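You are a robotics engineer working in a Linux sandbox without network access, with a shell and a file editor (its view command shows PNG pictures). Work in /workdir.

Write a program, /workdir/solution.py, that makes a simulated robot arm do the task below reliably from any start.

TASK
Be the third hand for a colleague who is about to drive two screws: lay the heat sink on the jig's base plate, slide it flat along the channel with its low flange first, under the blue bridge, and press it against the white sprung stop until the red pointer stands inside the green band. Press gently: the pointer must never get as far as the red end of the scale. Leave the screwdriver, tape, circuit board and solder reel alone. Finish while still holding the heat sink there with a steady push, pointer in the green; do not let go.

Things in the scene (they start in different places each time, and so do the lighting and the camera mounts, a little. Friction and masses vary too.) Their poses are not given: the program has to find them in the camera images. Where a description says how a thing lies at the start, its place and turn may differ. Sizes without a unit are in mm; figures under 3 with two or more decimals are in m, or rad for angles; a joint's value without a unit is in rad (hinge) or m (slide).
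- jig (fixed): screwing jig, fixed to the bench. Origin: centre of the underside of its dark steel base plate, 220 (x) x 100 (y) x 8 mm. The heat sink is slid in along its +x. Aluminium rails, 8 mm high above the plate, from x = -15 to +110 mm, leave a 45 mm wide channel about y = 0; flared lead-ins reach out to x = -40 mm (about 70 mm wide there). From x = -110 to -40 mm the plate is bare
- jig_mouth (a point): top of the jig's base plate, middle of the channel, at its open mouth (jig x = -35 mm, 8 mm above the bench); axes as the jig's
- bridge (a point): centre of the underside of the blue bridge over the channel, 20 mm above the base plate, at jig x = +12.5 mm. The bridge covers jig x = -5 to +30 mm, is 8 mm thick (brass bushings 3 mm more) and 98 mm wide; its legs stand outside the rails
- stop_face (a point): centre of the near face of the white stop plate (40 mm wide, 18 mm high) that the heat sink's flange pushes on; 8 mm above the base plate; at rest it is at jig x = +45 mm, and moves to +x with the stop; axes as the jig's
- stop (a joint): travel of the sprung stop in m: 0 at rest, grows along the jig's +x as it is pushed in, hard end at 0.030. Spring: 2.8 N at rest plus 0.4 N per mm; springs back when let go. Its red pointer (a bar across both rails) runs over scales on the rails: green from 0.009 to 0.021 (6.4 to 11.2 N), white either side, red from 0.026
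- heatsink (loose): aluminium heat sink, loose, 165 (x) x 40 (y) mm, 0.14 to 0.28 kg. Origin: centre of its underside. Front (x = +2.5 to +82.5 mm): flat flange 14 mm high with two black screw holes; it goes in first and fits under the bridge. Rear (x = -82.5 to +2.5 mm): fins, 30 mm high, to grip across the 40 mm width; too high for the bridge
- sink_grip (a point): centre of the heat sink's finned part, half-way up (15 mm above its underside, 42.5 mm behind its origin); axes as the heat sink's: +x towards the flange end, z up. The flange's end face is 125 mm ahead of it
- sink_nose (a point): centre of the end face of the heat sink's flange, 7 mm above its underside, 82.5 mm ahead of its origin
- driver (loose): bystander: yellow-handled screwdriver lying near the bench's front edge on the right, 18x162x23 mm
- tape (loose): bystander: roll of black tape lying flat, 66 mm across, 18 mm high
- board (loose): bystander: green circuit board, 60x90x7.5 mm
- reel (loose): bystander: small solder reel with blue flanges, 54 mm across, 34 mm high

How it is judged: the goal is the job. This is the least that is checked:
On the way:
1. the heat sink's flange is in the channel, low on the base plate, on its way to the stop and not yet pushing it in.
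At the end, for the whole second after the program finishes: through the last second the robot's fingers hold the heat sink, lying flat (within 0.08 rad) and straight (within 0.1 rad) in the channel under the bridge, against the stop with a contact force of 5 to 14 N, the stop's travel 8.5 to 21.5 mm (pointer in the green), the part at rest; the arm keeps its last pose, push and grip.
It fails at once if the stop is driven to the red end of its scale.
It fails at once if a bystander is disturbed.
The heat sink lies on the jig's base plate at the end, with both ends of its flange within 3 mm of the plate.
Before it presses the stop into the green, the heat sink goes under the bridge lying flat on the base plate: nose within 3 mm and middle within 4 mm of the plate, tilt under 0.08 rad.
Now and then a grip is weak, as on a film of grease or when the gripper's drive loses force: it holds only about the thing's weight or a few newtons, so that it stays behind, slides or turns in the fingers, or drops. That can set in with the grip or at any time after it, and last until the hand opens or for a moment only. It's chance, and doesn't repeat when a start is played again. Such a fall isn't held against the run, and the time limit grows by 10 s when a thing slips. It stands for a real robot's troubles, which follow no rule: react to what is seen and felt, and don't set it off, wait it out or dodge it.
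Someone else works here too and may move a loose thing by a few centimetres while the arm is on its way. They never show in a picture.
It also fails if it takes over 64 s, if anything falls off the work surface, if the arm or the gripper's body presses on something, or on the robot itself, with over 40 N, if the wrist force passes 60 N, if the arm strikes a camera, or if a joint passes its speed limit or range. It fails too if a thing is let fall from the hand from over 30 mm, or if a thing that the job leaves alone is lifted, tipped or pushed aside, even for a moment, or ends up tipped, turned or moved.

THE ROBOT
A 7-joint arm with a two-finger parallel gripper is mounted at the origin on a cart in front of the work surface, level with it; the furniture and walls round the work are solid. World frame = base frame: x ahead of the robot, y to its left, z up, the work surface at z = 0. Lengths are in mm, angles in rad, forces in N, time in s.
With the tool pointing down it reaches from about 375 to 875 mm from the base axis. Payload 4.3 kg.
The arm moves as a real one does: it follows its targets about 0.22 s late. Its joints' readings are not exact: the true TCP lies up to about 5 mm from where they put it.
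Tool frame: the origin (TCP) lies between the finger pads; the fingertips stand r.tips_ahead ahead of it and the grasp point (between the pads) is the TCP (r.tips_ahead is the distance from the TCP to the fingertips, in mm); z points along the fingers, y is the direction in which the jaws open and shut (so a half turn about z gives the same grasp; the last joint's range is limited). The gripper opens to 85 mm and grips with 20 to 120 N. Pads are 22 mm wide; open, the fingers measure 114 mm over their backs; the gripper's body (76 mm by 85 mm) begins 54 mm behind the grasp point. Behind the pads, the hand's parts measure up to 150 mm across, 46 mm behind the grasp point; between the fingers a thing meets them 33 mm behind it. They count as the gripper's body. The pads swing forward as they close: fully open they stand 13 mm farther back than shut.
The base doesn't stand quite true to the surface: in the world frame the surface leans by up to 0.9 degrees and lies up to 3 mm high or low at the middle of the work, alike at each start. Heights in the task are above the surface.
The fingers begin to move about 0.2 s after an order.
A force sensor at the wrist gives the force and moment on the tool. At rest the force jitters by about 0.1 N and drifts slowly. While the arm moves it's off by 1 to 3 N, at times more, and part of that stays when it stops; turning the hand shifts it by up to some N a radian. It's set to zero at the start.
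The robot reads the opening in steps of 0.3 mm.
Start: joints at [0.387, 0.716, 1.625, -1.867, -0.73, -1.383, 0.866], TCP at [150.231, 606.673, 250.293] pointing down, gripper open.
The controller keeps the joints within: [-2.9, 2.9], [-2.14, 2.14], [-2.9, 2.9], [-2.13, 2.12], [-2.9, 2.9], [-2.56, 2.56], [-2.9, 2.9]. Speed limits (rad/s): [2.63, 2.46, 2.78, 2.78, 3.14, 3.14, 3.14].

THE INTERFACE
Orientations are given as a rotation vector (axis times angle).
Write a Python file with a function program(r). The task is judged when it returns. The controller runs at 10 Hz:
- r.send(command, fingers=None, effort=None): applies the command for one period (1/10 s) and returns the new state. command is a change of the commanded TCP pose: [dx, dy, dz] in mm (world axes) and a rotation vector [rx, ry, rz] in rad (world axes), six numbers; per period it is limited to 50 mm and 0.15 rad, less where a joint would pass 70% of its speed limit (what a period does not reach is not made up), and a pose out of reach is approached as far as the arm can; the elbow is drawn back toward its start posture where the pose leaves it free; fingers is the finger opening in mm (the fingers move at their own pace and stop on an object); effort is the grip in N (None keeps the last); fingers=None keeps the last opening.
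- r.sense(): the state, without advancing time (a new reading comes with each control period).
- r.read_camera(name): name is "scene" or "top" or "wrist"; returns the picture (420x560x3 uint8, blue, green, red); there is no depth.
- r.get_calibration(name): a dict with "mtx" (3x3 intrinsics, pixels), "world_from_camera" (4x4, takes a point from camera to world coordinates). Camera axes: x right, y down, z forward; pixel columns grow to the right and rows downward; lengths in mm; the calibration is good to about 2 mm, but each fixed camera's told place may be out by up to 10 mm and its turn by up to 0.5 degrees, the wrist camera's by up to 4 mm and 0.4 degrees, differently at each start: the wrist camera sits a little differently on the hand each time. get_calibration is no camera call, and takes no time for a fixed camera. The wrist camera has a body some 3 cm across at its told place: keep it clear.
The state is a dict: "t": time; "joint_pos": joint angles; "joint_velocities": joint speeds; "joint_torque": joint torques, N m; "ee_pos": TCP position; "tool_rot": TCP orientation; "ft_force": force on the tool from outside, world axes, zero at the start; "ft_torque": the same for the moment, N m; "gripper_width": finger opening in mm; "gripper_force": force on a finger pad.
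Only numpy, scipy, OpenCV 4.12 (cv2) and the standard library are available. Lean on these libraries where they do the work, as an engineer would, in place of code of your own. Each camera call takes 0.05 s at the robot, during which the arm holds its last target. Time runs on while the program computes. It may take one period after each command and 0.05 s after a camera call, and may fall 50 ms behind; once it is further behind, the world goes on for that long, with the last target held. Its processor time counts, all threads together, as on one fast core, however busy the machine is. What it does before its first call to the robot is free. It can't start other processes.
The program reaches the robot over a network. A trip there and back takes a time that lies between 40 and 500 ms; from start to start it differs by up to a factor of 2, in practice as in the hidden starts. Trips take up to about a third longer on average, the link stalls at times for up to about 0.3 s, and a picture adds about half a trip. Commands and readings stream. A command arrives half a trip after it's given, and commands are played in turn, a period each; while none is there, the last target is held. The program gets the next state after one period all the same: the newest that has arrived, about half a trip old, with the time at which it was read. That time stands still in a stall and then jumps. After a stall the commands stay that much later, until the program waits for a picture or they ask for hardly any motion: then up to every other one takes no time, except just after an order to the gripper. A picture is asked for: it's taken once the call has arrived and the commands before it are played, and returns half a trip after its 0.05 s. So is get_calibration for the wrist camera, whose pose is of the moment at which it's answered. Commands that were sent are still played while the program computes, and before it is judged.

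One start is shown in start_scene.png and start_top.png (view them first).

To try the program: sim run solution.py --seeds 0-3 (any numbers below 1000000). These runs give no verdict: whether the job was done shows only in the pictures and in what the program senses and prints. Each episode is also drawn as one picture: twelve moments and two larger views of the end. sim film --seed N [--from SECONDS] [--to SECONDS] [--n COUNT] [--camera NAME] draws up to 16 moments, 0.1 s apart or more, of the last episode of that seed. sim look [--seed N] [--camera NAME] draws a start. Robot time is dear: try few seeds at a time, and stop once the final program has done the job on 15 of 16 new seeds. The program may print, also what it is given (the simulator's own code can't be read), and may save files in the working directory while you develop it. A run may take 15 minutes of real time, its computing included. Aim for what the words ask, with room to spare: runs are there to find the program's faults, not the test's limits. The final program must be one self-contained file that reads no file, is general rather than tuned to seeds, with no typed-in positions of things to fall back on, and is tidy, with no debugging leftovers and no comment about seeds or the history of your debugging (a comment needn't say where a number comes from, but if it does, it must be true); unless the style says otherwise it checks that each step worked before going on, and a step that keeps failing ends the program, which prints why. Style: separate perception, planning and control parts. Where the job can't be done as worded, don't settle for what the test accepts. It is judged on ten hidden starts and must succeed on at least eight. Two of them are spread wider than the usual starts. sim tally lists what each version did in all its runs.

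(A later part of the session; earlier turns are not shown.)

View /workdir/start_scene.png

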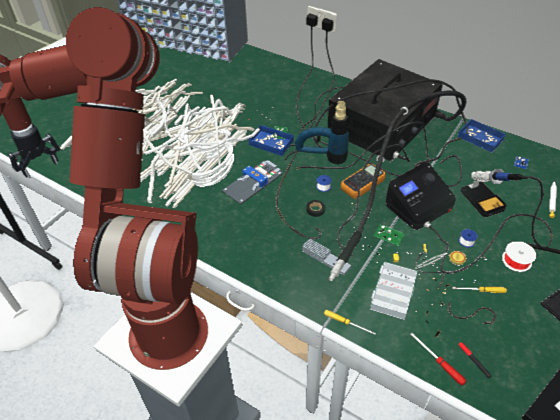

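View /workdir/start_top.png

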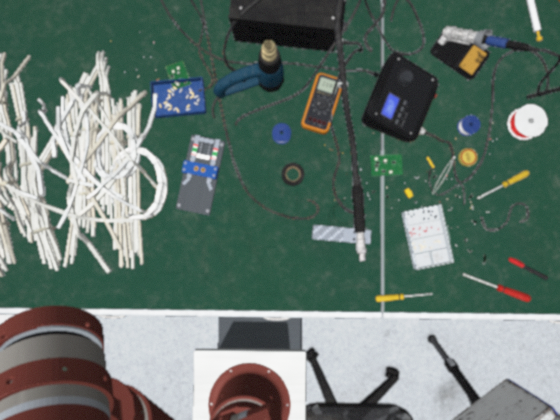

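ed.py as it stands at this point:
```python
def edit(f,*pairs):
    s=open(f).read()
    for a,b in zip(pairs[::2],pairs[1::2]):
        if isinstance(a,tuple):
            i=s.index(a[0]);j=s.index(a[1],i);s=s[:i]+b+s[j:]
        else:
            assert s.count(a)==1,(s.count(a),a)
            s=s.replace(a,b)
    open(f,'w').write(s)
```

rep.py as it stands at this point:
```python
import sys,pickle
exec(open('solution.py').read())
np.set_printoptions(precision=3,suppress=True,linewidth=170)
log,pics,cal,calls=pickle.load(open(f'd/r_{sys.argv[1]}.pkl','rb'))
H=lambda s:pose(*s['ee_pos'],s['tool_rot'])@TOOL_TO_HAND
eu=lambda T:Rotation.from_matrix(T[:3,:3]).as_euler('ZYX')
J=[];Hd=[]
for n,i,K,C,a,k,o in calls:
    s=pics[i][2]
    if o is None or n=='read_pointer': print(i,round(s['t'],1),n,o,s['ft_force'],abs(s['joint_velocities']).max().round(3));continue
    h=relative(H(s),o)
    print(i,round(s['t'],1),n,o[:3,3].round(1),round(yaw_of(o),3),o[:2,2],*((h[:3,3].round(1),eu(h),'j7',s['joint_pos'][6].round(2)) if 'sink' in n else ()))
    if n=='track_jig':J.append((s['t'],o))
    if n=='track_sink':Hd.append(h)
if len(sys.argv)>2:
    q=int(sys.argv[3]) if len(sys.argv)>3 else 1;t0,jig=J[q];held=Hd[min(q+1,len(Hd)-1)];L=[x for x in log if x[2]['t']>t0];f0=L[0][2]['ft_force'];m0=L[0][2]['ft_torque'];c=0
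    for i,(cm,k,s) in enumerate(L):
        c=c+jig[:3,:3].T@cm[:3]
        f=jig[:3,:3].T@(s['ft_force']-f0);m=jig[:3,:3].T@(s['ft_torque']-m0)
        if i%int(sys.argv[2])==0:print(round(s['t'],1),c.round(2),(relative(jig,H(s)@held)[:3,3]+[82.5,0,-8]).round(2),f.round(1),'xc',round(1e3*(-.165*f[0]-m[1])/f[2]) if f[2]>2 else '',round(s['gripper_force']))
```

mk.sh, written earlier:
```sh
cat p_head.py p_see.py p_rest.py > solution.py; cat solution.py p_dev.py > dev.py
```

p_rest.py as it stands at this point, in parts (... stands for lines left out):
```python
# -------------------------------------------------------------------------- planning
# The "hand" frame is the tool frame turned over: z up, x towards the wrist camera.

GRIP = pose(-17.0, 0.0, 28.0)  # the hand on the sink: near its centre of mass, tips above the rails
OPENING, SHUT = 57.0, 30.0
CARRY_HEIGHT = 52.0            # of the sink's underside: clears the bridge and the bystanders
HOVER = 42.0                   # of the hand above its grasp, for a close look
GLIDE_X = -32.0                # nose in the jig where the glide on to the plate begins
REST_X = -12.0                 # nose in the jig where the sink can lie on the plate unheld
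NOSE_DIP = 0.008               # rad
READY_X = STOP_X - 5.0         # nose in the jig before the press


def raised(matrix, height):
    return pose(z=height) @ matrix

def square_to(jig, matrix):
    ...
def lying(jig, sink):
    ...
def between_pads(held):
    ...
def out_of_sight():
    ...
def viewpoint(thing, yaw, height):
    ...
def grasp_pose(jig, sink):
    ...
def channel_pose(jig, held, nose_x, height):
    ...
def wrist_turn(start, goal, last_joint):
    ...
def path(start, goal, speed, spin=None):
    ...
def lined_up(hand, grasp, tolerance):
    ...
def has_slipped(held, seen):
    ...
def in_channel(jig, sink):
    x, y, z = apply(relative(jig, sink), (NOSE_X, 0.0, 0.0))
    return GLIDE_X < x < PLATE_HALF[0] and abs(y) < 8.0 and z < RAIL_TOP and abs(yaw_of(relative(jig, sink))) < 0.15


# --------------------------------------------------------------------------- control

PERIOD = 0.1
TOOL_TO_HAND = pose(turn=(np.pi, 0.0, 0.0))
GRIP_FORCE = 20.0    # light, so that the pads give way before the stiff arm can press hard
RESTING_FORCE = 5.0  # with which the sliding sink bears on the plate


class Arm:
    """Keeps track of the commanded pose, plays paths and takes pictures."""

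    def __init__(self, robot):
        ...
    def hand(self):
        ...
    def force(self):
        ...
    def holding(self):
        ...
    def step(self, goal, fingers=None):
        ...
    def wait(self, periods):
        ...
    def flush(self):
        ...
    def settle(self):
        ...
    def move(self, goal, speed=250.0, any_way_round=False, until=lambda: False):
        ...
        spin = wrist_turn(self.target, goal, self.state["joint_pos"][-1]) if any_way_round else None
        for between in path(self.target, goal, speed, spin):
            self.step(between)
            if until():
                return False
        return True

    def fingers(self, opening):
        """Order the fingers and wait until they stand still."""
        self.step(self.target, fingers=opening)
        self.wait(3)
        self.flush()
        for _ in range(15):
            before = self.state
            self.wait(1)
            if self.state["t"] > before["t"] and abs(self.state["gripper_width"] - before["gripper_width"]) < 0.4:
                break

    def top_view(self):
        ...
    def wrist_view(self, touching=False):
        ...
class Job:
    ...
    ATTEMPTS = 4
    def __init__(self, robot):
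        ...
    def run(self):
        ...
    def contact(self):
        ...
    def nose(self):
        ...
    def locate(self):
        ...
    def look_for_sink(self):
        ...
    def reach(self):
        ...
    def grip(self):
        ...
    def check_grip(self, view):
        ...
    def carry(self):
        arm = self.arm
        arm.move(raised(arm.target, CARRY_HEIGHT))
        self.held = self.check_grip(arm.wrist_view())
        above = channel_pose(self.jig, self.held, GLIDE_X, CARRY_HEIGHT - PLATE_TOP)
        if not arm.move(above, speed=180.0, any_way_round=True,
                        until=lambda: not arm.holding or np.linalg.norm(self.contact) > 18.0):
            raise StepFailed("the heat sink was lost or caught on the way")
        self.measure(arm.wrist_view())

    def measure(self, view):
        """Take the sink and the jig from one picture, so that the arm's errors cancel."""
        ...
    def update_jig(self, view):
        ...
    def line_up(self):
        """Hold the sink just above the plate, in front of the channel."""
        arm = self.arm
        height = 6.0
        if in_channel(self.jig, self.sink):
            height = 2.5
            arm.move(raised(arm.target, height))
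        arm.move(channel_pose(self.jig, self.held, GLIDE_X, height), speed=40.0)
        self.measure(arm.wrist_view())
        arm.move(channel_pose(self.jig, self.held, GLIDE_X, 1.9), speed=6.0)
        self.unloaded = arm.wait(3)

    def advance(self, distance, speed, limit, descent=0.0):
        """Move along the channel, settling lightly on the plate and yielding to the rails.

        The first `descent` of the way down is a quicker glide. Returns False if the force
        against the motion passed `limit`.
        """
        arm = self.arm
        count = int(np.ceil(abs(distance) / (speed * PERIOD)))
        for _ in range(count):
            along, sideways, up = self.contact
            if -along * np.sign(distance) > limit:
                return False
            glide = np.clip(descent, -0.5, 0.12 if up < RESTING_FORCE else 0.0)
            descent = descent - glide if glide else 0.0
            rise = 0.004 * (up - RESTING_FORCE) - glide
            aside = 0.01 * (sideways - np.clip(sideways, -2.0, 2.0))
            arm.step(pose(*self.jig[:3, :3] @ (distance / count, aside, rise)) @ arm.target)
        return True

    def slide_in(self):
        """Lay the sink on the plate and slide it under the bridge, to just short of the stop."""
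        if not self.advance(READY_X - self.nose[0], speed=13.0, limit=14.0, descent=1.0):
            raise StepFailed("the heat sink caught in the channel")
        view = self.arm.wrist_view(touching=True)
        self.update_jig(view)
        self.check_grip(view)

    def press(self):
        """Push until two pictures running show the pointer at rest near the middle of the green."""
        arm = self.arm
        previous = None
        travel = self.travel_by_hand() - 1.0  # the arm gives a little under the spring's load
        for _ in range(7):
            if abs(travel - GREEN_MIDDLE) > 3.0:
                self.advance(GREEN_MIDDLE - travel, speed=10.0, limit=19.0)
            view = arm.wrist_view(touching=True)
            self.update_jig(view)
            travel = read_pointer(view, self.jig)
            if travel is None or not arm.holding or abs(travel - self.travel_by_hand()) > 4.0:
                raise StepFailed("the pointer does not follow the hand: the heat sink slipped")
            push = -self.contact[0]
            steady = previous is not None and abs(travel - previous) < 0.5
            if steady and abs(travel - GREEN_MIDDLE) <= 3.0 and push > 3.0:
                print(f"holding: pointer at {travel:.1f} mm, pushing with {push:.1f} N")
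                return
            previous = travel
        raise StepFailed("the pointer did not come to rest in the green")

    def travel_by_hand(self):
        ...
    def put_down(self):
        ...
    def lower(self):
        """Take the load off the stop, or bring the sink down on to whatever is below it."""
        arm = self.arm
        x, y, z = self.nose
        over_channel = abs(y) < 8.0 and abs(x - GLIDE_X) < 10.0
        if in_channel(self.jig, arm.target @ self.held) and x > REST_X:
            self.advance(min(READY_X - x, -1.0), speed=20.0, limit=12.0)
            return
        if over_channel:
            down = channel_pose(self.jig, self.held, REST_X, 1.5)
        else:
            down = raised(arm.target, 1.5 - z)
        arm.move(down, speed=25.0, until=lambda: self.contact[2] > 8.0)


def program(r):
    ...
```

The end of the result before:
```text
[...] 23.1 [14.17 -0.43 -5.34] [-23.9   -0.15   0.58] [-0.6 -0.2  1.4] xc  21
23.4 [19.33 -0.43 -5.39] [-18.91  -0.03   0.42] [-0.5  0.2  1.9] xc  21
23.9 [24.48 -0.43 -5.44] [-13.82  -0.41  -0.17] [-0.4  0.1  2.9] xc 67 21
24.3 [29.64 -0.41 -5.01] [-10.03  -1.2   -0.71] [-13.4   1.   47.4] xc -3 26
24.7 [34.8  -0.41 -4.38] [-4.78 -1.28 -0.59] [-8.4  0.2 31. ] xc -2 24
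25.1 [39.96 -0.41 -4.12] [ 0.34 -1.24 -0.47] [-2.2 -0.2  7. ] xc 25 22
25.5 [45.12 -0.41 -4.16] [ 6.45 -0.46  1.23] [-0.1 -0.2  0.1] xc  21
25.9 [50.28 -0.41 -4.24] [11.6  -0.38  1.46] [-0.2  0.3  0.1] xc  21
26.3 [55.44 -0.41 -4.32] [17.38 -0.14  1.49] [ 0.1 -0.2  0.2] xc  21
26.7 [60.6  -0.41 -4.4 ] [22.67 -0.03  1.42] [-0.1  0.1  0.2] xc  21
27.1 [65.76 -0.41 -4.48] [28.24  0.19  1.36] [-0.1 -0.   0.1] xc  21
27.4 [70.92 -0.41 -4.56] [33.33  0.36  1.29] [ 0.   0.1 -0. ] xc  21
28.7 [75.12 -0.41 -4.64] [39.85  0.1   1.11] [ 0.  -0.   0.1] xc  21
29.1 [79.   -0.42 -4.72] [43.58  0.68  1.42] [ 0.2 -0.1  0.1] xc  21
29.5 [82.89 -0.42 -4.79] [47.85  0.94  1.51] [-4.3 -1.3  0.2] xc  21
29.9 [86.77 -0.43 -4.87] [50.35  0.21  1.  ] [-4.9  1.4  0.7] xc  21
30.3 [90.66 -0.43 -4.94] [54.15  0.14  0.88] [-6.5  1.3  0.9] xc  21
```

```bash
cd /workdir; cat > jv.py <<'E'
import pickle,sys,numpy as np
np.set_printoptions(precision=1,suppress=True,linewidth=220)
for n,a,b in zip(*[iter(sys.argv[1:])]*3):
    log,pics,cal,calls=pickle.load(open(f'd/r_{n}.pkl','rb'));print(n);k=0
    for c,_,s in log:
        if float(a)<s['t']<float(b):
            if not k: print(s['joint_pos'].round(3).tolist());k=1
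            print(round(s['t'],1),round(c[2],2),'z',round(s['ee_pos'][2],2),'F',s['ft_force'],'q4',round(s['joint_pos'][3],3),'v',(s['joint_velocities']*1e3).round(),'tau',s['joint_torque'][:6].round())
E
python3 jv.py d3d6a 23.4 25.6 e9ff5 29 32 f8948 22.3 26.5
```

```text
d3d6a
[0.361, 0.71, -0.122, -1.985, 0.178, -0.457, -0.074]
23.4 -0.13 z 39.89 F [-1.1 -1.1 -2.6] q4 -1.985 v [-1.  3.  0.  0.  1.  2.  0.] tau [-22. -73.   2.   8.   6.   5.]
23.5 -0.13 z 39.86 F [-1.2 -0.9 -2.7] q4 -1.985 v [ 0. -1.  0. -0.  0.  1.  1.] tau [-23. -71.   2.  11.   6.   5.]
23.6 -0.13 z 39.86 F [-1.2 -1.1 -2.7] q4 -1.985 v [-1. -1. -0.  0.  0.  0. -0.] tau [-23. -68.   3.  15.   5.   5.]
23.7 -0.13 z 39.76 F [-1.1 -1.1 -2.7] q4 -1.985 v [ 0.  6.  1.  0.  1. -0.  0.] tau [-26. -63.   3.  28.   5.   4.]
23.8 -0.13 z 39.32 F [-2.1 -1.1 -1.5] q4 -1.985 v [-6. 14.  3. 17.  1.  0.  0.] tau [-25. -65.   3.  42.   3.   1.]
23.9 -0.12 z 39.16 F [-2.  -1.3 -1.4] q4 -1.982 v [-9. 16.  2. 46.  1. -1.  1.] tau [-23. -68.   3.  41.   1.  -2.]
24.0 -0.12 z 39.26 F [-0.5 -1.3 -2.8] q4 -1.976 v [ -8.  15.   6.  52.   0. -19.   1.] tau [-23. -72.   3.  32.  -3.  -7.]
24.1 -0.13 z 39.27 F [-1.1 -1.3 -2.9] q4 -1.972 v [-10.  11.  10.  38.  -0. -44.  20.] tau [-24. -72.   3.  31.  -8.  -5.]
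24.2 -0.05 z 39.16 F [-1.5 -1.2 -2. ] q4 -1.969 v [-14.   8.  16.  23. -51. -19.  27.] tau [-25. -71.   4.  35.  -8.  -5.]
24.3 -0.01 z 39.12 F [-1.6 -1.3 -1.4] q4 -1.967 v [-18.   6.  20.  24. -43. -19.  31.] tau [-25. -71.   4.  35.  -7.  -6.]
24.4 -0.0 z 39.09 F [-1.5 -1.4 -1.2] q4 -1.965 v [-21.   6.  23.  26. -39. -17.  35.] tau [-24. -70.   4.  35.  -8.  -5.]
24.5 -0.0 z 39.02 F [-1.6 -1.3 -1.2] q4 -1.962 v [-24.   4.  31.  22. -51. -13.  42.] tau [-24. -71.   4.  34.  -8.  -6.]
24.6 -0.0 z 38.97 F [-1.7 -1.3 -0.7] q4 -1.96 v [-26.   3.  34.  19. -54. -14.  46.] tau [-24. -72.   4.  34.  -8.  -6.]
24.7 -0.0 z 38.92 F [-1.9 -1.1 -0.1] q4 -1.958 v [-30.   0.  36.  17. -58. -13.  52.] tau [-24. -71.   4.  35.  -8.  -5.]
24.8 0.0 z 38.9 F [-2.1 -1.1  0.1] q4 -1.957 v [-31.  -0.  40.  15. -63. -12.  56.] tau [-24. -72.   4.  35.  -8.  -5.]
24.9 0.0 z 38.83 F [-2.2 -1.2  0.2] q4 -1.955 v [-33.   1.  44.  15. -67. -10.  59.] tau [-24. -75.   4.  35.  -8.  -5.]
25.0 0.0 z 38.72 F [-4.7 -1.5  9.3] q4 -1.953 v [-35.  -1.  45.  14. -71. -16.  62.] tau [-24. -81.   5.  35.  -8.  -5.]
25.1 0.04 z 38.62 F [-11.4   0.1  31.8] q4 -1.952 v [-35.  -1.  45.  11. -73. -27.  68.] tau [-25. -85.   7.  35.  -8.  -2.]
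25.2 0.13 z 38.51 F [-13.8  -0.5  41.2] q4 -1.951 v [-39.   0.  48.  10. -77. -21.  69.] tau [-26. -89.   8.  35.  -8.  -1.]
25.3 0.17 z 38.39 F [-15.   -2.7  44.1] q4 -1.95 v [-40.   1.  49.  11. -80. -11.  70.] tau [-26. -93.   9.  36.  -7.  -1.]
25.4 0.18 z 38.11 F [-16.9  -2.3  52.8] q4 -1.949 v [-42.  -1.  55.   9. -83. -12.  75.] tau [ -25. -101.   10.   36.   -7.   -0.]
e9ff5
[0.417, 0.711, -0.051, -1.969, 0.071, -0.468, 0.237]
29.0 0.0 z 36.91 F [-2.2  0.6  2.3] q4 -1.969 v [-19.   7.  17.  26. -25. -18.  20.] tau [-25. -70.   5.  34.  -8.  -6.]
29.1 0.0 z 36.91 F [-2.1  0.7  2. ] q4 -1.966 v [-25.   6.  22.  24. -34. -18.  26.] tau [-25. -70.   5.  34.  -8.  -6.]
29.2 0.0 z 36.92 F [-2.   0.4  2.3] q4 -1.963 v [-28.   3.  28.  21. -41. -14.  32.] tau [-25. -70.   5.  34.  -8.  -6.]
29.3 0.0 z 36.92 F [-2.1  0.6  2.4] q4 -1.961 v [-30.   2.  31.  21. -46. -16.  36.] tau [-25. -70.   5.  34.  -8.  -6.]
30.3 -0.0 z 36.94 F [-1.1  0.   1.5] q4 -1.954 v [-0.  0.  4.  0. -1.  0.  5.] tau [-23. -71.   5.  34.  -7.  -6.]
30.4 -0.0 z 36.91 F [-1.2 -0.2  1.9] q4 -1.954 v [ 1.  0.  1. -0. -1.  1.  0.] tau [-24. -71.   4.  34.  -7.  -6.]
30.5 -0.0 z 36.91 F [-2.1  0.3  2.2] q4 -1.954 v [-5. -1.  5. -1. -9. -0.  0.] tau [-28. -72.   8.  35.  -8.  -6.]
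30.6 -0.0 z 36.83 F [-3.3  1.3  8.3] q4 -1.954 v [-22.  -1.  26.  -0. -40.  -9.  31.] tau [-29. -76.   9.  37.  -9.  -6.]
30.7 0.02 z 36.72 F [-10.    2.3  31.8] q4 -1.954 v [-30.  -1.  38.   7. -53. -29.  42.] tau [-27. -79.   7.  35.  -8.  -4.]
30.8 0.12 z 36.6 F [-15.    3.2  48.5] q4 -1.953 v [-36.  -1.  42.   4. -56.  -4.  47.] tau [-27. -85.   8.  34.  -8.  -2.]
30.9 0.19 z 36.41 F [-14.3   1.5  46.9] q4 -1.952 v [-38.   4.  43.   2. -67.  -3.  51.] tau [-27. -90.   8.  34.  -8.  -1.]
30.9 0.18 z 36.24 F [-16.9   2.9  57.4] q4 -1.952 v [-39.  -3.  46.   2. -65. -15.  49.] tau [-26. -94.   8.  35.  -8.  -1.]
31.1 0.22 z 35.99 F [-17.6   2.   60.9] q4 -1.952 v [-38.  -1.  45.   4. -63. -15.  53.] tau [ -27. -102.    9.   35.   -8.   -1.]
31.2 0.23 z 35.79 F [-14.6   0.5  44.9] q4 -1.951 v [-39.  -0.  45.   2. -70.   7.  52.] tau [ -27. -108.    9.   35.   -8.   -1.]
31.2 0.17 z 35.77 F [-17.3   1.6  56.7] q4 -1.951 v [-41.  -7.  49.   3. -69. -15.  55.] tau [ -27. -107.   10.   35.   -8.   -0.]
31.4 0.22 z 35.82 F [-12.4  -0.3  40.3] q4 -1.951 v [-45.  -5.  51.   2. -72.  -0.  58.] tau [ -25. -111.    9.   35.   -8.   -2.]
31.5 0.15 z 35.84 F [-15.2   1.6  39.8] q4 -1.951 v [-43.  -7.  54.  -1. -67. -26.  57.] tau [ -26. -114.    8.   37.   -8.   -1.]
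31.6 0.15 z 35.87 F [-13.2  -0.2  30.7] q4 -1.951 v [-44.  -6.  54.   1. -72.  -5.  61.] tau [ -26. -116.    8.   38.   -8.   -1.]
31.6 0.11 z 35.89 F [-12.7   0.   28.4] q4 -1.951 v [-45.  -5.  54.  -0. -72. -10.  59.] tau [ -25. -118.    8.   39.   -8.   -2.]
31.8 0.1 z 35.91 F [-11.5  -0.   23. ] q4 -1.951 v [-45.  -7.  54.  -0. -72. -11.  60.] tau [ -25. -120.    8.   41.   -8.   -2.]
31.9 0.08 z 35.94 F [-10.7  -0.1  19.1] q4 -1.951 v [-46.  -7.  55.   0. -72. -11.  60.] tau [ -25. -122.    8.   42.   -8.   -2.]
32.0 0.07 z 35.97 F [-8.3 -0.8  9.2] q4 -1.951 v [-45.  -5.  55.   6. -72.  -7.  63.] tau [ -25. -124.    7.   40.   -8.   -3.]
f8948
[0.721, 0.739, -0.274, -1.991, 0.436, -0.471, 0.264]
22.4 -0.14 z 40.96 F [ 0.1  1.1 -0.9] q4 -1.991 v [-4.  1.  1.  1.  0.  0. -3.] tau [-27. -63.  -0.   3.   5.   5.]
22.5 -0.14 z 40.61 F [ 0.4  1.  -1.4] q4 -1.991 v [-19.  11.   2.  -1.  -1.  -0.  -4.] tau [-26. -64.  -0.  19.   3.   3.]
22.6 -0.14 z 40.05 F [-0.2  0.7 -0.4] q4 -1.991 v [-20.  13.   2.   3.   1.  -0.  -5.] tau [-24. -67.  -0.  38.   0.  -0.]
22.7 -0.13 z 39.76 F [-0.5  1.   0.5] q4 -1.989 v [-21.  14.   0.  42.   0.  -0.  -5.] tau [-23. -69.   0.  40.  -4.  -4.]
22.8 -0.13 z 39.9 F [-0.3  0.7 -0.2] q4 -1.984 v [-20.  13.   2.  55.  -1. -22.  -5.] tau [-23. -69.   0.  33.  -8.  -7.]
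22.9 -0.05 z 40.09 F [-0.   1.  -0.7] q4 -1.979 v [-20.  11.   4.  37. -29. -32.  -5.] tau [-23. -69.  -0.  30.  -8.  -5.]
23.0 -0.02 z 40.07 F [-0.1  0.7 -0.7] q4 -1.976 v [-20.  11.   3.  24. -22. -16.  -2.] tau [-24. -69.   0.  32.  -7.  -5.]
23.1 -0.02 z 39.93 F [-0.6  0.8  0.1] q4 -1.974 v [-24.   9.   7.  22. -21. -17.   0.] tau [-24. -70.   1.  34.  -8.  -6.]
23.1 -0.01 z 39.84 F [-0.7  0.8  0.4] q4 -1.972 v [-27.   7.  12.  26. -28. -13.   0.] tau [-24. -70.   1.  34.  -8.  -5.]
23.3 -0.01 z 39.8 F [-0.3  0.9  0.4] q4 -1.969 v [-29.   5.  18.  23. -34. -11.   0.] tau [-24. -71.   1.  33.  -8.  -5.]
23.4 -0.01 z 39.78 F [-0.4  0.8  0.9] q4 -1.967 v [-32.   1.  20.  20. -38. -11.  36.] tau [-24. -70.   1.  33.  -8.  -5.]
23.4 -0.01 z 39.78 F [-0.4  1.1  0.6] q4 -1.965 v [-34.  -0.  25.  17. -44.  -7.  32.] tau [-24. -70.   1.  33.  -8.  -5.]
23.6 -0.01 z 39.7 F [-0.4  1.   0.9] q4 -1.963 v [-36.  -0.  29.  15. -50.  -6.  34.] tau [-25. -73.   1.  33.  -8.  -5.]
23.7 -0.01 z 39.6 F [-0.4  1.1  1.1] q4 -1.962 v [-38.   1.  32.  15. -55.  -4.  38.] tau [-24. -78.   1.  33.  -8.  -5.]
23.8 -0.01 z 39.41 F [-0.3  1.2  1.5] q4 -1.96 v [-41.  -0.  36.  13. -60.  -3.  40.] tau [-25. -86.   1.  33.  -8.  -5.]
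23.9 -0.01 z 39.2 F [-0.3  1.   1.6] q4 -1.959 v [-43.  -0.  38.  12. -61.  -4.  44.] tau [-25. -96.   1.  33.  -8.  -5.]
24.0 -0.01 z 38.98 F [-7.   3.8 27.3] q4 -1.958 v [-43.  -2.  40.  11. -66. -22.  46.] tau [ -26. -107.    2.   33.   -8.   -4.]
24.1 0.1 z 38.76 F [-13.3   6.5  49.1] q4 -1.957 v [-41.  -5.  41.   9. -69. -14.  49.] tau [ -29. -113.    3.   32.   -8.   -1.]
24.1 0.18 z 38.72 F [-12.4   4.5  45.1] q4 -1.956 v [-46.  -6.  43.   7. -74.  -2.  51.] tau [ -29. -112.    4.   33.   -8.   -1.]
24.3 0.17 z 38.74 F [-13.2   3.6  46.1] q4 -1.955 v [-48.  -9.  47.   6. -75.   0.  55.] tau [ -28. -109.    4.   34.   -8.   -1.]
24.4 0.17 z 38.76 F [-13.1   3.2  46.4] q4 -1.955 v [-50.  -9.  49.   7. -76.   0.  57.] tau [ -27. -110.    4.   34.   -8.   -1.]
24.5 0.17 z 38.79 F [-12.1   2.7  42.2] q4 -1.954 v [-50. -10.  50.   7. -80.   0.  58.] tau [ -27. -111.    4.   34.   -8.   -1.]
24.6 0.16 z 38.82 F [-10.3   2.4  36.1] q4 -1.953 v [-51. -10.  52.   7. -82.   1.  60.] tau [ -27. -113.    4.   34.   -8.   -2.]
24.7 0.13 z 38.86 F [-8.3  2.1 29.7] q4 -1.952 v [-52. -11.  53.   6. -84.  -0.  61.] tau [ -26. -116.    4.   34.   -8.   -2.]
24.7 0.11 z 38.88 F [-7.1  2.  25.7] q4 -1.952 v [-52. -11.  54.   6. -84.   1.  63.] tau [ -26. -118.    3.   34.   -8.   -2.]
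24.9 0.09 z 38.93 F [-4.9  1.8 16.3] q4 -1.951 v [-52. -12.  57.   5. -85.   1.  64.] tau [ -25. -121.    3.   34.   -8.   -3.]
25.0 0.05 z 38.96 F [-3.2  1.8 10.5] q4 -1.951 v [-53. -12.  56.   5. -87.  -1.  65.] tau [ -25. -123.    3.   34.   -8.   -3.]
25.1 0.03 z 38.99 F [-2.2  1.   5.7] q4 -1.95 v [-56. -13.  58.   5. -87.  -1.  66.] tau [ -25. -125.    2.   34.   -8.   -3.]
25.2 0.01 z 39.03 F [-0.6  1.4  0.9] q4 -1.95 v [-55. -13.  58.   4. -89.  -1.  68.] tau [ -25. -132.    2.   34.   -8.   -3.]
25.3 -0.01 z 39.39 F [-0.2  0.8 -0.7] q4 -1.95 v [-57. -24.  60.   3. -91.   1.  68.] tau [ -24. -133.    2.   34.   -8.   -2.]
25.4 -0.02 z 40.0 F [ 0.1  0.7 -1.5] q4 -1.949 v [-56. -27.  58.   3. -90.  -0.  68.] tau [ -24. -128.    2.   34.   -8.   -1.]
25.5 -0.02 z 40.66 F [-0.1  0.8 -1.1] q4 -1.949 v [-56. -21.  59.   4. -90.   0.  67.] tau [ -24. -124.    2.   34.   -8.   -0.]
25.6 -0.02 z 40.94 F [ 0.2  1.  -1. ] q4 -1.949 v [-57. -15.  59.   3. -90.   0.  67.] tau [ -24. -124.    3.   34.   -8.    1.]
25.7 -0.02 z 40.99 F [-0.3  1.4 -0.9] q4 -1.949 v [-58. -11.  61.   2. -91.   1.  68.] tau [ -24. -127.    3.   34.   -8.    2.]
25.7 -0.02 z 40.94 F [-0.2  1.1 -1.3] q4 -1.948 v [-57. -10.  61.   2. -91.  -0.  68.] tau [ -24. -128.    3.   34.   -8.    3.]
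25.9 -0.02 z 40.89 F [-0.1  1.3 -1.2] q4 -1.948 v [-58. -11.  61.   2. -92.   1.  69.] tau [ -24. -129.    3.   35.   -8.    4.]
26.0 -0.02 z 40.9 F [-0.3  1.1 -1.1] q4 -1.948 v [-58. -11.  61.   2. -91.   1.  69.] tau [ -24. -128.    3.   34.   -8.    5.]
26.1 -0.02 z 40.92 F [-0.1  1.2 -1.3] q4 -1.948 v [-60. -11.  61.   1. -92.  -1.  68.] tau [ -24. -128.    3.   35.   -8.    6.]
26.1 -0.02 z 40.93 F [ 0.4  0.8 -0.9] q4 -1.948 v [-59. -11.  63.   1. -91.  -1.  69.] tau [ -24. -128.    3.   35.   -8.    6.]
26.3 -0.02 z 40.91 F [ 0.1  0.7 -1.1] q4 -1.947 v [-59. -10.  63.   2. -91.   5.  69.] tau [ -24. -128.    3.   35.   -8.    5.]
26.4 -0.02 z 40.89 F [-0.1  0.8 -1.2] q4 -1.947 v [-60. -10.  63.   2. -93.  -0.  69.] tau [ -24. -128.    3.   35.   -8.    5.]
26.4 -0.02 z 40.87 F [-0.   0.9 -1.3] q4 -1.947 v [-59. -10.  62.   1. -92.  -1.  69.] tau [ -24. -128.    3.   35.   -8.    5.]
```

```bash
cd /workdir; cat > kin.py <<'E'
import numpy as np
from scipy.spatial.transform import Rotation as R
off=np.array([[0,0,182.325],[0,55.25,182.325],[0,55.25,246.055],[0,-45,246.055],[0,-45,195.63],[0,-34.6,195.63],[0,-34.6,176.93],[0,0,176.93]]);sg=(1,1,1,-1,1,-1,1)
q0=np.array([0.387, 0.716, 1.625, -1.867, -0.73, -1.383, 0.866])
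def fk(q):
    r=np.eye(3);p=off[0].copy();A=[];P=[]
    for k in range(7):
        ax=np.eye(3)[2-k%2]*sg[k];A.append(r@ax);P.append(p);r=r@R.from_rotvec(ax*q[k]).as_matrix();p=p+r@off[k+1]
    return p,r,np.array([np.r_[np.cross(a,p-o)/1e3,a] for a,o in zip(A,P)]).T
def null(J):
    n=np.linalg.svd(J)[2][-1];return n*np.sign(n[2])
E
cat > dr.py <<'E'
from kin import *
import pickle,glob
np.set_printoptions(precision=3,suppress=True,linewidth=200)
D=[]
for f in glob.glob('d/r_*.pkl'):
    log=pickle.load(open(f,'rb'))[0];T=np.array([x[2]['t'] for x in log])
    for i in range(10,len(log)-1):
        s=log[i][2];q,v=s['joint_pos'],s['joint_velocities']
        if T[i]-T[i-10]>1.15 or abs(v[3])>.12 or abs(q[6])>2.6: continue
        n=null(fk(q)[2]);D.append((q[3],n@v,n@(q0-q),q[2]))
D=np.array(D)
for a in np.arange(-2.1,-1.75,.01):
    m=(D[:,0]>=a)&(D[:,0]<a+.01)
    if m.any(): print(round(a+.005,3),m.sum(),np.percentile(D[m,1],[10,50,90]),np.percentile(D[m,1]/D[m,2],[10,50,90]))
E
python3 dr.py
```

```text
-2.095 23 [-0.261  0.     0.002] [-0.578  0.     0.003]
-2.085 17 [-0.     0.     0.001] [-0.001  0.     0.002]
-2.075 13 [-0.    -0.     0.001] [-0.001 -0.     0.001]
-2.065 17 [-0.001 -0.     0.001] [-0.002 -0.     0.002]
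-2.055 16 [-0.001  0.     0.001] [-0.003  0.     0.001]
-2.045 18 [-0.001 -0.     0.   ] [-0.002 -0.     0.001]
-2.035 16 [-0.001  0.     0.002] [-0.002  0.     0.005]
-2.025 17 [-0.001 -0.     0.002] [-0.002 -0.     0.003]
-2.015 15 [-0.001  0.     0.   ] [-0.001  0.     0.001]
-2.005 20 [-0.002  0.     0.002] [-0.021  0.     0.012]
-1.995 26 [-0.001 -0.     0.001] [-0.001 -0.     0.001]
-1.985 28 [-0.007 -0.     0.   ] [-0.006 -0.001  0.   ]
-1.975 30 [-0.     0.007  0.026] [-0.016  0.007  0.018]
-1.965 32 [0.021 0.049 0.074] [0.023 0.039 0.057]
-1.955 62 [0.052 0.087 0.118] [0.051 0.083 0.13 ]
-1.945 55 [0.095 0.119 0.138] [0.088 0.1   0.176]
-1.935 9 [0.1   0.105 0.136] [0.217 0.336 0.358]
-1.925 13 [0.11  0.138 0.172] [-11.356   0.38    0.452]
-1.915 6 [0.171 0.207 0.26 ] [ 0.464  0.579 11.054]
-1.905 6 [0.187 0.287 0.301] [0.572 0.697 1.334]
-1.895 7 [0.152 0.265 0.347] [0.577 0.789 1.611]
-1.885 5 [0.224 0.323 0.393] [0.873 0.956 1.255]
-1.875 6 [0.346 0.429 0.459] [0.719 1.229 1.357]
-1.865 14 [0.325 0.467 0.504] [1.025 2.075 5.444]
-1.855 1 [0.207 0.207 0.207] [-0.763 -0.763 -0.763]
-1.845 2 [0.246 0.266 0.287] [-0.886 -0.852 -0.818]
-1.835 1 [0.318 0.318 0.318] [-0.89 -0.89 -0.89]
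-1.825 1 [0.349 0.349 0.349] [-0.891 -0.891 -0.891]
```

```bash
cd /workdir; cat > simk.py <<'E'
from kin import *
from scipy.optimize import least_squares
np.set_printoptions(precision=2,suppress=True,linewidth=200)
Rt=R.from_euler('x',np.pi).as_matrix()
for r in (370,400,440,480,520,560):
  for j4 in (-2.12,-2.05,-1.98):
    f=lambda q:np.r_[(fk(q)[0]-[r,0,38])/100,R.from_matrix(fk(q)[1]@Rt.T).as_rotvec(),q[3]-j4]
    qs=least_squares(f,[0,.65,0,j4,0,-.45,0]).x;out=[]
    for steps in ([1.3]*62,[2.5]*32,[4]*20,[2.5]*10+[5]*11,[3]*6+[8]*8,[3]*6+[20]*3):
        q=qs.copy();Q=[q.copy()]
        for s in steps:
            J=fk(q)[2];q+=np.linalg.pinv(J)@[s/1e3,0,0,0,0,0]+null(J)*.35*max(q[3]+1.98,0);Q.append(q.copy())
        Q=np.array(Q);out.append(tuple((((np.maximum.accumulate(Q,0)-Q).max(0))[[1,3]]*1e3).round(1).tolist()))
    print(r,j4,'j3',qs[2].round(2),out,q[3].round(3))
E
python3 simk.py
```

```text
370 -2.12 j3 -0.38 [(11.7, 0.0), (2.0, 0.0), (0.0, 0.0), (0.0, 0.0), (0.0, 0.0), (0.0, 0.0)] -1.921
370 -2.05 j3 -0.59 [(80.6, 0.0), (44.4, 0.0), (21.8, 0.0), (13.3, 0.0), (2.7, 0.0), (0.0, 0.0)] -1.856
370 -1.98 j3 -0.92 [(280.8, 4.6), (204.7, 0.0), (140.1, 0.0), (117.9, 0.0), (63.3, 0.0), (5.5, 0.0)] -1.793
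400 -2.12 j3 0.17 [(0.0, 0.0), (0.0, 0.0), (0.0, 0.0), (0.0, 0.0), (0.0, 0.0), (0.0, 0.0)] -1.979
400 -2.05 j3 -0.38 [(44.4, 0.0), (22.4, 0.0), (8.8, 0.0), (4.2, 0.0), (0.0, 0.0), (0.0, 0.0)] -1.855
400 -1.98 j3 -0.58 [(123.2, 1.3), (86.8, 0.0), (55.2, 0.0), (39.0, 0.0), (14.7, 0.0), (0.3, 0.0)] -1.798
440 -2.12 j3 -1.16 [(122.7, 0.0), (55.0, 0.0), (28.5, 0.0), (19.9, 0.0), (9.4, 0.0), (0.0, 0.0)] -1.908
440 -2.05 j3 -0.15 [(19.0, 0.0), (7.3, 0.0), (1.1, 0.0), (0.0, 0.0), (0.0, 0.0), (0.0, 0.0)] -1.854
440 -1.98 j3 -0.31 [(55.7, 0.1), (36.8, 0.0), (20.2, 0.0), (9.4, 0.0), (1.4, 0.0), (0.0, 0.0)] -1.799
480 -2.12 j3 -0.37 [(36.5, 0.0), (8.7, 0.0), (0.4, 0.0), (0.0, 0.0), (0.0, 0.0), (0.0, 0.0)] -1.858
480 -2.05 j3 -0.48 [(79.9, 0.0), (36.6, 0.0), (12.6, 0.0), (5.3, 0.0), (0.0, 0.0), (0.0, 0.0)] -1.813
480 -1.98 j3 -0.08 [(13.7, 0.0), (5.8, 0.0), (0.4, 0.0), (0.0, 0.0), (0.0, 0.0), (0.0, 0.0)] -1.799
520 -2.12 j3 0.49 [(0.0, 0.0), (0.0, 0.0), (0.0, 0.0), (0.0, 0.0), (0.0, 0.0), (0.0, 0.0)] -1.908
520 -2.05 j3 -0.36 [(42.7, 0.0), (25.5, 0.0), (8.2, 0.0), (2.0, 0.0), (0.0, 0.0), (0.0, 0.0)] -1.766
520 -1.98 j3 0.16 [(0.0, 0.0), (0.0, 0.0), (0.0, 0.0), (0.0, 0.0), (0.0, 0.0), (0.0, 0.0)] -1.795
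560 -2.12 j3 0.87 [(0.0, 0.0), (0.0, 0.0), (0.0, 0.0), (0.0, 0.0), (0.0, 0.0), (0.0, 0.0)] -1.891
560 -2.05 j3 0.64 [(0.0, 0.0), (0.0, 0.0), (0.0, 0.0), (0.0, 0.0), (0.0, 0.0), (0.0, 0.0)] -1.833
560 -1.98 j3 0.44 [(0.0, 0.0), (0.0, 0.0), (0.0, 0.0), (0.0, 0.0), (0.0, 0.0), (0.0, 0.0)] -1.785
```

```bash
cd /workdir; python3 - <<'E'
from ed import edit
edit('p_rest.py',
"GLIDE_X = -32.0","GLIDE_X = -26.0","NOSE_DIP = 0.008","NOSE_DIP = 0.013","RESTING_FORCE = 5.0","RESTING_FORCE = 3.0",
"GLIDE_X, 1.9), speed=6.0","GLIDE_X, 2.2), speed=6.0",
"REST_X = -12.0 ","RAILS_X = -15.0                # and where it ends, at the start of the rails\nREST_X = -12.0 ",
"TOOL_TO_HAND = pose","STRIDE = 4.0         # per command along the channel: long enough to outrun the elbow's drift\nELBOW_FOLDED = -2.12\nTOOL_TO_HAND = pose",
'''    def fingers(self''','''    def fold_elbow(self):
        """Reach out and back, which swings the elbow aside and leaves it fully folded.

        The controller lets the elbow drift only as it unfolds. Near the base that drift
        reverses the shoulder, which then sticks while the hand dips. From a folded elbow
        the slide is over before this can happen.
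        """
        _, _, swivel, elbow = self.state["joint_pos"][:4]
        if swivel > 0.35 or elbow < ELBOW_FOLDED + 0.02:
            return
        home = self.target
        outward = home[:2, 3] / np.linalg.norm(home[:2, 3])
        self.move(pose(*90.0 * outward) @ home)
        self.wait(12)
        self.move(home)

    def fingers(self''',
'''        self.measure(arm.wrist_view())

    def measure''','''        self.measure(arm.wrist_view())
        arm.fold_elbow()

    def measure''',
("    def advance(","        view = self.arm.wrist_view(touching=True)"),'''    def advance(self, distance, stride, rise=0.0, pause=False):
        """Move along the channel, resting lightly on the plate and yielding to the rails.

        Stops and returns False if the force against the motion is more than the stop's
        spring and friction explain.
        """
        arm = self.arm
        count = max(round(abs(distance) / stride), 1)
        for _ in range(count):
            along, sideways, up = self.contact
            if -along * np.sign(distance) > 18.0:
                return False
            aside = 0.02 * (sideways - np.clip(sideways, -2.0, 2.0))
            upward = rise / count + min(0.008 * (up - RESTING_FORCE), 0.2)
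            arm.step(pose(*self.jig[:3, :3] @ (distance / count, aside, upward)) @ arm.target)
            if pause:
                arm.flush()
        return True

    def slide_in(self):
        """Lay the sink on the plate and slide it under the bridge, to just short of the stop."""
        if not (self.advance(RAILS_X - GLIDE_X, 1.2, rise=-1.2) and self.advance(READY_X - RAILS_X, STRIDE)):
            raise StepFailed("the heat sink caught in the channel")
''',"self.advance(GREEN_MIDDLE - travel, speed=10.0, limit=19.0)","self.advance(GREEN_MIDDLE - travel, STRIDE, pause=True)",
"self.advance(min(READY_X - x, -1.0), speed=20.0, limit=12.0)","self.advance(-1.0, 0.3, rise=1.5)\n            self.advance(min(READY_X - x, -1.0), 2.0)")
E
sh mk.sh; sim run dev.py --seeds 9-12 | tee out.txt; for n in $(grep LOG out.txt | awk '{print $2}'); do python3 rep.py $n 2 | tail -15; done; python3 jv.py d3d6a 26 40 | tail -26
```

```text
seed 9: ran (34.27 s, 0.96 s of it while the program computed)
  peaks (forces smoothed over 0.04 s; joint_speed as a share of its limit): {'wrist_N': 22.9, 'joint_speed': 0.63}; upsets: ['heatsink was moved 22 mm at 7.7 s']
  printed:
    LOG d3d6a
    holding: pointer at 15.0 mm, pushing with 9.9 N
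seed 10: ran (36.78 s, 1.48 s of it while the program computed)
  peaks (forces smoothed over 0.04 s; joint_speed as a share of its limit): {'wrist_N': 20.68, 'joint_speed': 0.64}
  printed:
    LOG c70fd
    holding: pointer at 15.6 mm, pushing with 10.2 N
seed 11: ran (31.4 s, 0.92 s of it while the program computed)
  peaks (forces smoothed over 0.04 s; joint_speed as a share of its limit): {'wrist_N': 10.97, 'joint_speed': 0.64}
  printed:
    LOG e9ff5
    holding: pointer at 14.9 mm, pushing with 10.5 N
seed 12: ran (33.03 s, 0.79 s of it while the program computed)
  peaks (forces smoothed over 0.04 s; joint_speed as a share of its limit): {'wrist_N': 23.47, 'joint_speed': 0.65}
  printed:
    LOG f8948
    holding: pointer at 15.0 mm, pushing with 10.8 N
seed 9 drawn, picture: /workdir/pics/film_17_9.png
seed 10 drawn, picture: /workdir/pics/film_17_10.png
seed 11 drawn, picture: /workdir/pics/film_17_11.png
seed 12 drawn, picture: /workdir/pics/film_17_12.png
4 run
26.9 [-0.25 -0.6  -4.54] [-26.98   0.04   1.96] [ 0.1  0.2 -0. ] xc  21
27.0 [ 2.2  -0.6  -4.85] [-26.95   0.02   1.75] [-0.1  0.   0.2] xc  21
27.2 [ 4.64 -0.6  -5.16] [-26.98   0.01   1.65] [-0.   0.2  0.2] xc  21
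27.4 [ 7.09 -0.6  -5.48] [-24.04   0.25   1.39] [ 0.3 -0.2 -0.4] xc  21
27.6 [ 9.53 -0.6  -5.79] [-20.86  -0.09   1.34] [ 0. -0.  0.] xc  21
27.8 [14.68 -0.6  -5.97] [-19.01   0.76   0.98] [0.  0.  0.2] xc  21
28.1 [22.54 -0.6  -6.01] [-16.35   0.31   0.67] [-0.4  0.3  1.2] xc  21
28.2 [30.4  -0.6  -6.03] [-11.98  -0.2    0.54] [-1.  -0.1  1.7] xc  21
28.4 [38.25 -0.6  -6.05] [-3.82  0.14  0.41] [-0.5 -0.2  2.6] xc 75 21
28.6 [46.11 -0.6  -6.05] [ 3.53 -0.01  0.3 ] [-0.6 -0.   2.7] xc 82 21
28.9 [53.97 -0.6  -6.06] [11.78  0.07  0.37] [-1.1 -0.1  2.1] xc 145 21
29.1 [61.82 -0.6  -6.07] [19.57  0.07  0.33] [-0.6 -0.   2.7] xc 85 21
30.0 [70.11 -0.6  -6.08] [39.43 -0.17  0.35] [-0.7 -0.   2.6] xc 102 21
30.6 [78.81 -0.62 -6.09] [45.05 -0.15  0.21] [-1.  -0.1  3. ] xc 95 21
31.2 [87.52 -0.63 -6.07] [53.55 -0.24  0.11] [-7.8  1.1  4.7] xc 54 21
28.1 [ 0.08 -0.95 -4.98] [-26.22   0.06   2.25] [-0.  -0.2  0.1] xc  21
28.3 [ 2.53 -0.95 -5.3 ] [-26.2    0.07   2.12] [ 0.  -0.2  0.2] xc  21
28.5 [ 4.97 -0.95 -5.62] [-26.27   0.06   1.97] [0.1 0.  0.3] xc  21
28.7 [ 7.41 -0.95 -5.93] [-26.3    0.2    0.87] [-0.6  0.   0.9] xc  21
28.9 [ 9.86 -0.95 -6.24] [-21.86   0.17   1.18] [ 0.2 -0.1  0.1] xc  21
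29.1 [17.72 -0.95 -6.29] [-19.33  -0.18   0.88] [-0.1 -0.3  0.7] xc  21
29.3 [25.57 -0.95 -6.33] [-16.67  -0.27   0.65] [-0.8 -0.1  1.9] xc  21
29.5 [33.43 -0.95 -6.35] [-11.1   -0.21   0.56] [-0.5  0.4  2.6] xc 72 21
29.7 [41.29 -0.95 -6.36] [-2.86 -0.03  0.38] [-1.  -0.3  3.1] xc 104 21
29.9 [49.14 -0.95 -6.36] [ 4.34 -0.22  0.33] [-1.2  0.2  3.2] xc 110 21
30.1 [57.   -0.95 -6.36] [11.24 -0.1   0.39] [-0.9  0.1  3.1] xc 98 21
30.3 [64.86 -0.95 -6.36] [19.38 -0.11  0.36] [-0.4 -0.1  3.7] xc 68 21
31.8 [72.29 -0.96 -6.38] [40.23 -0.23  0.44] [-0.7 -0.3  2.7] xc 83 21
32.5 [79.73 -0.96 -6.35] [47.3  -0.42  0.28] [-5.2  0.5  3.7] xc 71 21
33.3 [87.16 -0.97 -6.31] [55.26 -0.26  0.3 ] [-8.3  0.1  4.5] xc 50 21
23.8 [ 0.03  0.19 -4.29] [-27.3   -0.59   2.2 ] [-0.4  0.1 -0.1] xc  20
24.0 [ 2.47  0.19 -4.61] [-27.33  -0.62   1.86] [-0.3 -0.   0. ] xc  20
24.2 [ 4.92  0.19 -4.92] [-27.37  -0.24   1.74] [-0.2 -0.1 -0.1] xc  20
24.4 [ 7.36  0.19 -5.23] [-27.35  -0.57   0.74] [-1.6  0.3  3.7] xc 111 21
24.6 [ 9.81  0.19 -5.49] [-22.09   0.1    0.9 ] [-1.1 -0.   1.2] xc  21
24.9 [14.96  0.19 -5.64] [-19.54   0.2    0.77] [-1.3 -0.5  2.2] xc 147 21
25.1 [22.81  0.19 -5.65] [-17.09   0.03   0.6 ] [-1.1 -0.1  2.9] xc 117 21
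25.2 [30.67  0.19 -5.64] [-13.57  -0.02   0.51] [-1.3 -0.5  4. ] xc 97 21
25.4 [38.53  0.19 -5.63] [-4.41  0.1   0.43] [-1.7 -0.1  3.6] xc 130 21
25.6 [46.38  0.19 -5.61] [ 2.71 -0.05  0.35] [-1.  -0.1  4. ] xc 88 21
25.8 [54.24  0.19 -5.59] [9.91 0.01 0.44] [-1.4 -0.   3.9] xc 101 21
26.0 [62.1   0.19 -5.58] [18.4   0.04  0.44] [-1.4 -0.1  3.5] xc 124 21
27.0 [70.42  0.19 -5.58] [39.21 -0.07  0.51] [-1.  -0.2  3.2] xc 99 21
27.6 [79.22  0.18 -5.6 ] [45.45 -0.28  0.41] [-4.5 -0.3  4.1] xc 78 21
28.2 [88.01  0.17 -5.59] [53.9  -0.2   0.31] [-8.1  0.   4.5] xc 58 21
25.2 [ 0.05 -0.73 -4.33] [-27.1    0.38   2.13] [-0.4 -0.2  0.2] xc  21
25.4 [ 2.49 -0.73 -4.64] [-27.08   0.4    1.86] [-0.3 -0.3  0.2] xc  21
25.6 [ 4.94 -0.73 -4.96] [-26.96   0.2    1.82] [-0.2 -0.   0.2] xc  21
25.8 [ 7.38 -0.73 -5.27] [-26.34  -1.86   0.95] [-0.8  0.1  1.7] xc  21
26.0 [ 9.83 -0.73 -5.56] [-21.71  -0.74   1.08] [-0.3 -0.   0.6] xc  21
26.2 [14.98 -0.73 -5.73] [-19.21  -0.89   1.05] [-0.3 -0.4  1.1] xc  21
26.4 [22.84 -0.73 -5.76] [-17.41  -0.15   0.65] [-0.7 -0.2  2. ] xc 97 21
26.6 [30.69 -0.73 -5.77] [-12.65  -0.14   0.53] [-1.  -0.2  3.1] xc 84 21
26.8 [38.55 -0.73 -5.77] [-4.81  0.11  0.42] [-1.  -0.5  3.7] xc 91 21
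27.0 [46.41 -0.73 -5.76] [ 1.79 -0.11  0.33] [-0.7 -0.1  3.4] xc 79 21
27.2 [54.26 -0.73 -5.76] [10.21 -0.    0.38] [-1.3 -0.2  3.4] xc 105 21
27.4 [62.12 -0.73 -5.75] [17.39  0.03  0.38] [-1.2  0.   3.6] xc 95 21
28.5 [70.44 -0.74 -5.75] [39.38  0.04  0.45] [-0.9 -0.6  3.2] xc 95 21
29.1 [79.21 -0.75 -5.76] [45.67 -0.36  0.3 ] [-4.7  0.6  4.5] xc 65 21
29.8 [87.99 -0.76 -5.74] [53.14 -0.43  0.23] [-8.  -0.2  4.6] xc 50 21
27.1 -0.14 z 41.19 F [-1.4 -1.1 -2.6] q4 -2.117 v [-0. -0.  0. -0.  0. -0. -0.] tau [ 23. -63. -17.  23.  -7.   5.]
27.2 -0.14 z 41.09 F [-1.4 -1.  -2.5] q4 -2.117 v [-0.  6.  1. -0. -2. -0. -1.] tau [ 19. -58. -15.  36.  -7.   4.]
27.4 -0.14 z 40.82 F [-1.5 -1.1 -2.7] q4 -2.116 v [-0. 14. -0. 33. -3.  1.  0.] tau [ 13. -61. -11.  40.  -7.   0.]
27.4 -0.14 z 40.82 F [-1.  -1.3 -3.1] q4 -2.112 v [ 0. 16.  1. 48. -4.  1. -0.] tau [  6. -64.  -6.  35.  -7.  -3.]
27.6 -0.15 z 40.86 F [-1.1 -1.3 -2.8] q4 -2.107 v [  0.  13.  -1.  37.  -4. -33.   1.] tau [ -5. -65.   2.  32.  -7.  -7.]
27.6 -0.14 z 40.79 F [-1.3 -1.2 -2.7] q4 -2.104 v [ -0.  13.  -0.  27.  -3. -39.   1.] tau [-16. -65.  11.  33.  -7.  -5.]
27.7 -0.14 z 40.65 F [-1.2 -1.3 -2.8] q4 -2.102 v [ -2.  13.  16.  29.  -4. -21.   0.] tau [-28. -64.  12.  35.  -7.  -5.]
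27.8 0.02 z 40.47 F [-1.3 -1.1 -2.5] q4 -2.098 v [-15.  12.  22.  33.  -4. -24.   0.] tau [-27. -64.   8.  35.  -7.  -6.]
27.9 0.02 z 40.33 F [-1.6 -1.3 -2.1] q4 -2.095 v [-18.  13.  13.  33.  -3. -22.   0.] tau [-23. -65.   7.  34.  -7.  -5.]
28.1 0.02 z 40.19 F [-1.8 -0.9 -1.5] q4 -2.092 v [-16.  14.   7.  33.  -5. -26.  -0.] tau [-23. -62.  10.  37.  -7.  -6.]
28.1 0.03 z 40.12 F [-2.2 -1.4 -0.9] q4 -2.087 v [-19.  21.  16.  61.  -7. -50.   0.] tau [-25. -58.  12.  42.  -7.  -6.]
28.2 0.03 z 40.12 F [-2.4 -1.4 -1. ] q4 -2.08 v [-23.  31.  29.  93.  -9. -63.   0.] tau [-25. -59.  11.  40.  -7.  -6.]
28.4 0.03 z 40.11 F [-1.7 -1.2 -0.8] q4 -2.069 v [-23.  36.  30. 103.  -9. -68.   0.] tau [-24. -64.   9.  36.  -7.  -6.]
28.4 0.03 z 40.05 F [-1.8 -1.4 -0.1] q4 -2.059 v [-23.  36.  27.  99.  -9. -71. -15.] tau [-23. -66.   9.  36.  -7.  -6.]
28.5 0.04 z 39.99 F [-2.1 -1.5 -0.5] q4 -2.05 v [-24.  35.  27.  97. -10. -74.  -9.] tau [-23. -66.  10.  37.  -7.  -6.]
28.6 0.03 z 40.02 F [-2.  -1.3 -0. ] q4 -2.04 v [-22.  33.  28. 100.  -9. -73.  -7.] tau [-23. -66.  10.  38.  -7.  -6.]
28.7 0.04 z 40.09 F [-2.  -1.4 -0.3] q4 -2.031 v [-21.  35.  29. 103. -11. -72.  -7.] tau [-23. -66.  10.  37.  -7.  -6.]
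28.9 0.04 z 40.17 F [-2.4 -1.4 -0.6] q4 -2.018 v [-21.  36.  28. 103. -11. -74.  -5.] tau [-23. -66.  10.  37.  -7.  -6.]
28.9 0.03 z 40.19 F [-2.4 -1.5 -0.7] q4 -2.009 v [-22.  36.  27. 103. -10. -73.  -5.] tau [-23. -67.  10.  38.  -7.  -6.]
29.1 0.03 z 40.21 F [-1.9 -1.3 -0. ] q4 -1.998 v [-20.  38.  28. 104. -10. -75.  -4.] tau [-23. -68.  10.  38.  -7.  -6.]
29.1 0.04 z 40.24 F [-1.9 -1.5 -0.2] q4 -1.987 v [-21.  38.  28. 105. -11. -74.  -5.] tau [-24. -69.  10.  38.  -7.  -6.]
30.0 0.04 z 40.44 F [-2.1 -1.3 -0.2] q4 -1.947 v [ 0. -1. -0.  5. -1. -2.  3.] tau [-22. -75.  11.  36.  -7.  -5.]
30.3 0.03 z 40.62 F [-1.5 -1.4 -0.8] q4 -1.942 v [-30.  18.  44.  48. -38. -39.  18.] tau [-25. -68.  11.  40.  -7.  -5.]
30.6 0.04 z 40.35 F [-2.3 -1.5  0.3] q4 -1.935 v [-32.  11.  41.  31. -50. -49.  32.] tau [-28. -70.  16.  42.  -8.  -6.]
30.9 0.05 z 40.38 F [-7.1 -1.   1.4] q4 -1.926 v [-36.  13.  53.  36. -55. -45.  38.] tau [-27. -71.  15.  43.  -9.  -4.]
31.2 0.05 z 40.36 F [-9.2 -1.5  2. ] q4 -1.917 v [-43.  15.  64.  34. -63. -42.  45.] tau [-24. -74.  12.  43.  -8.  -3.]
```

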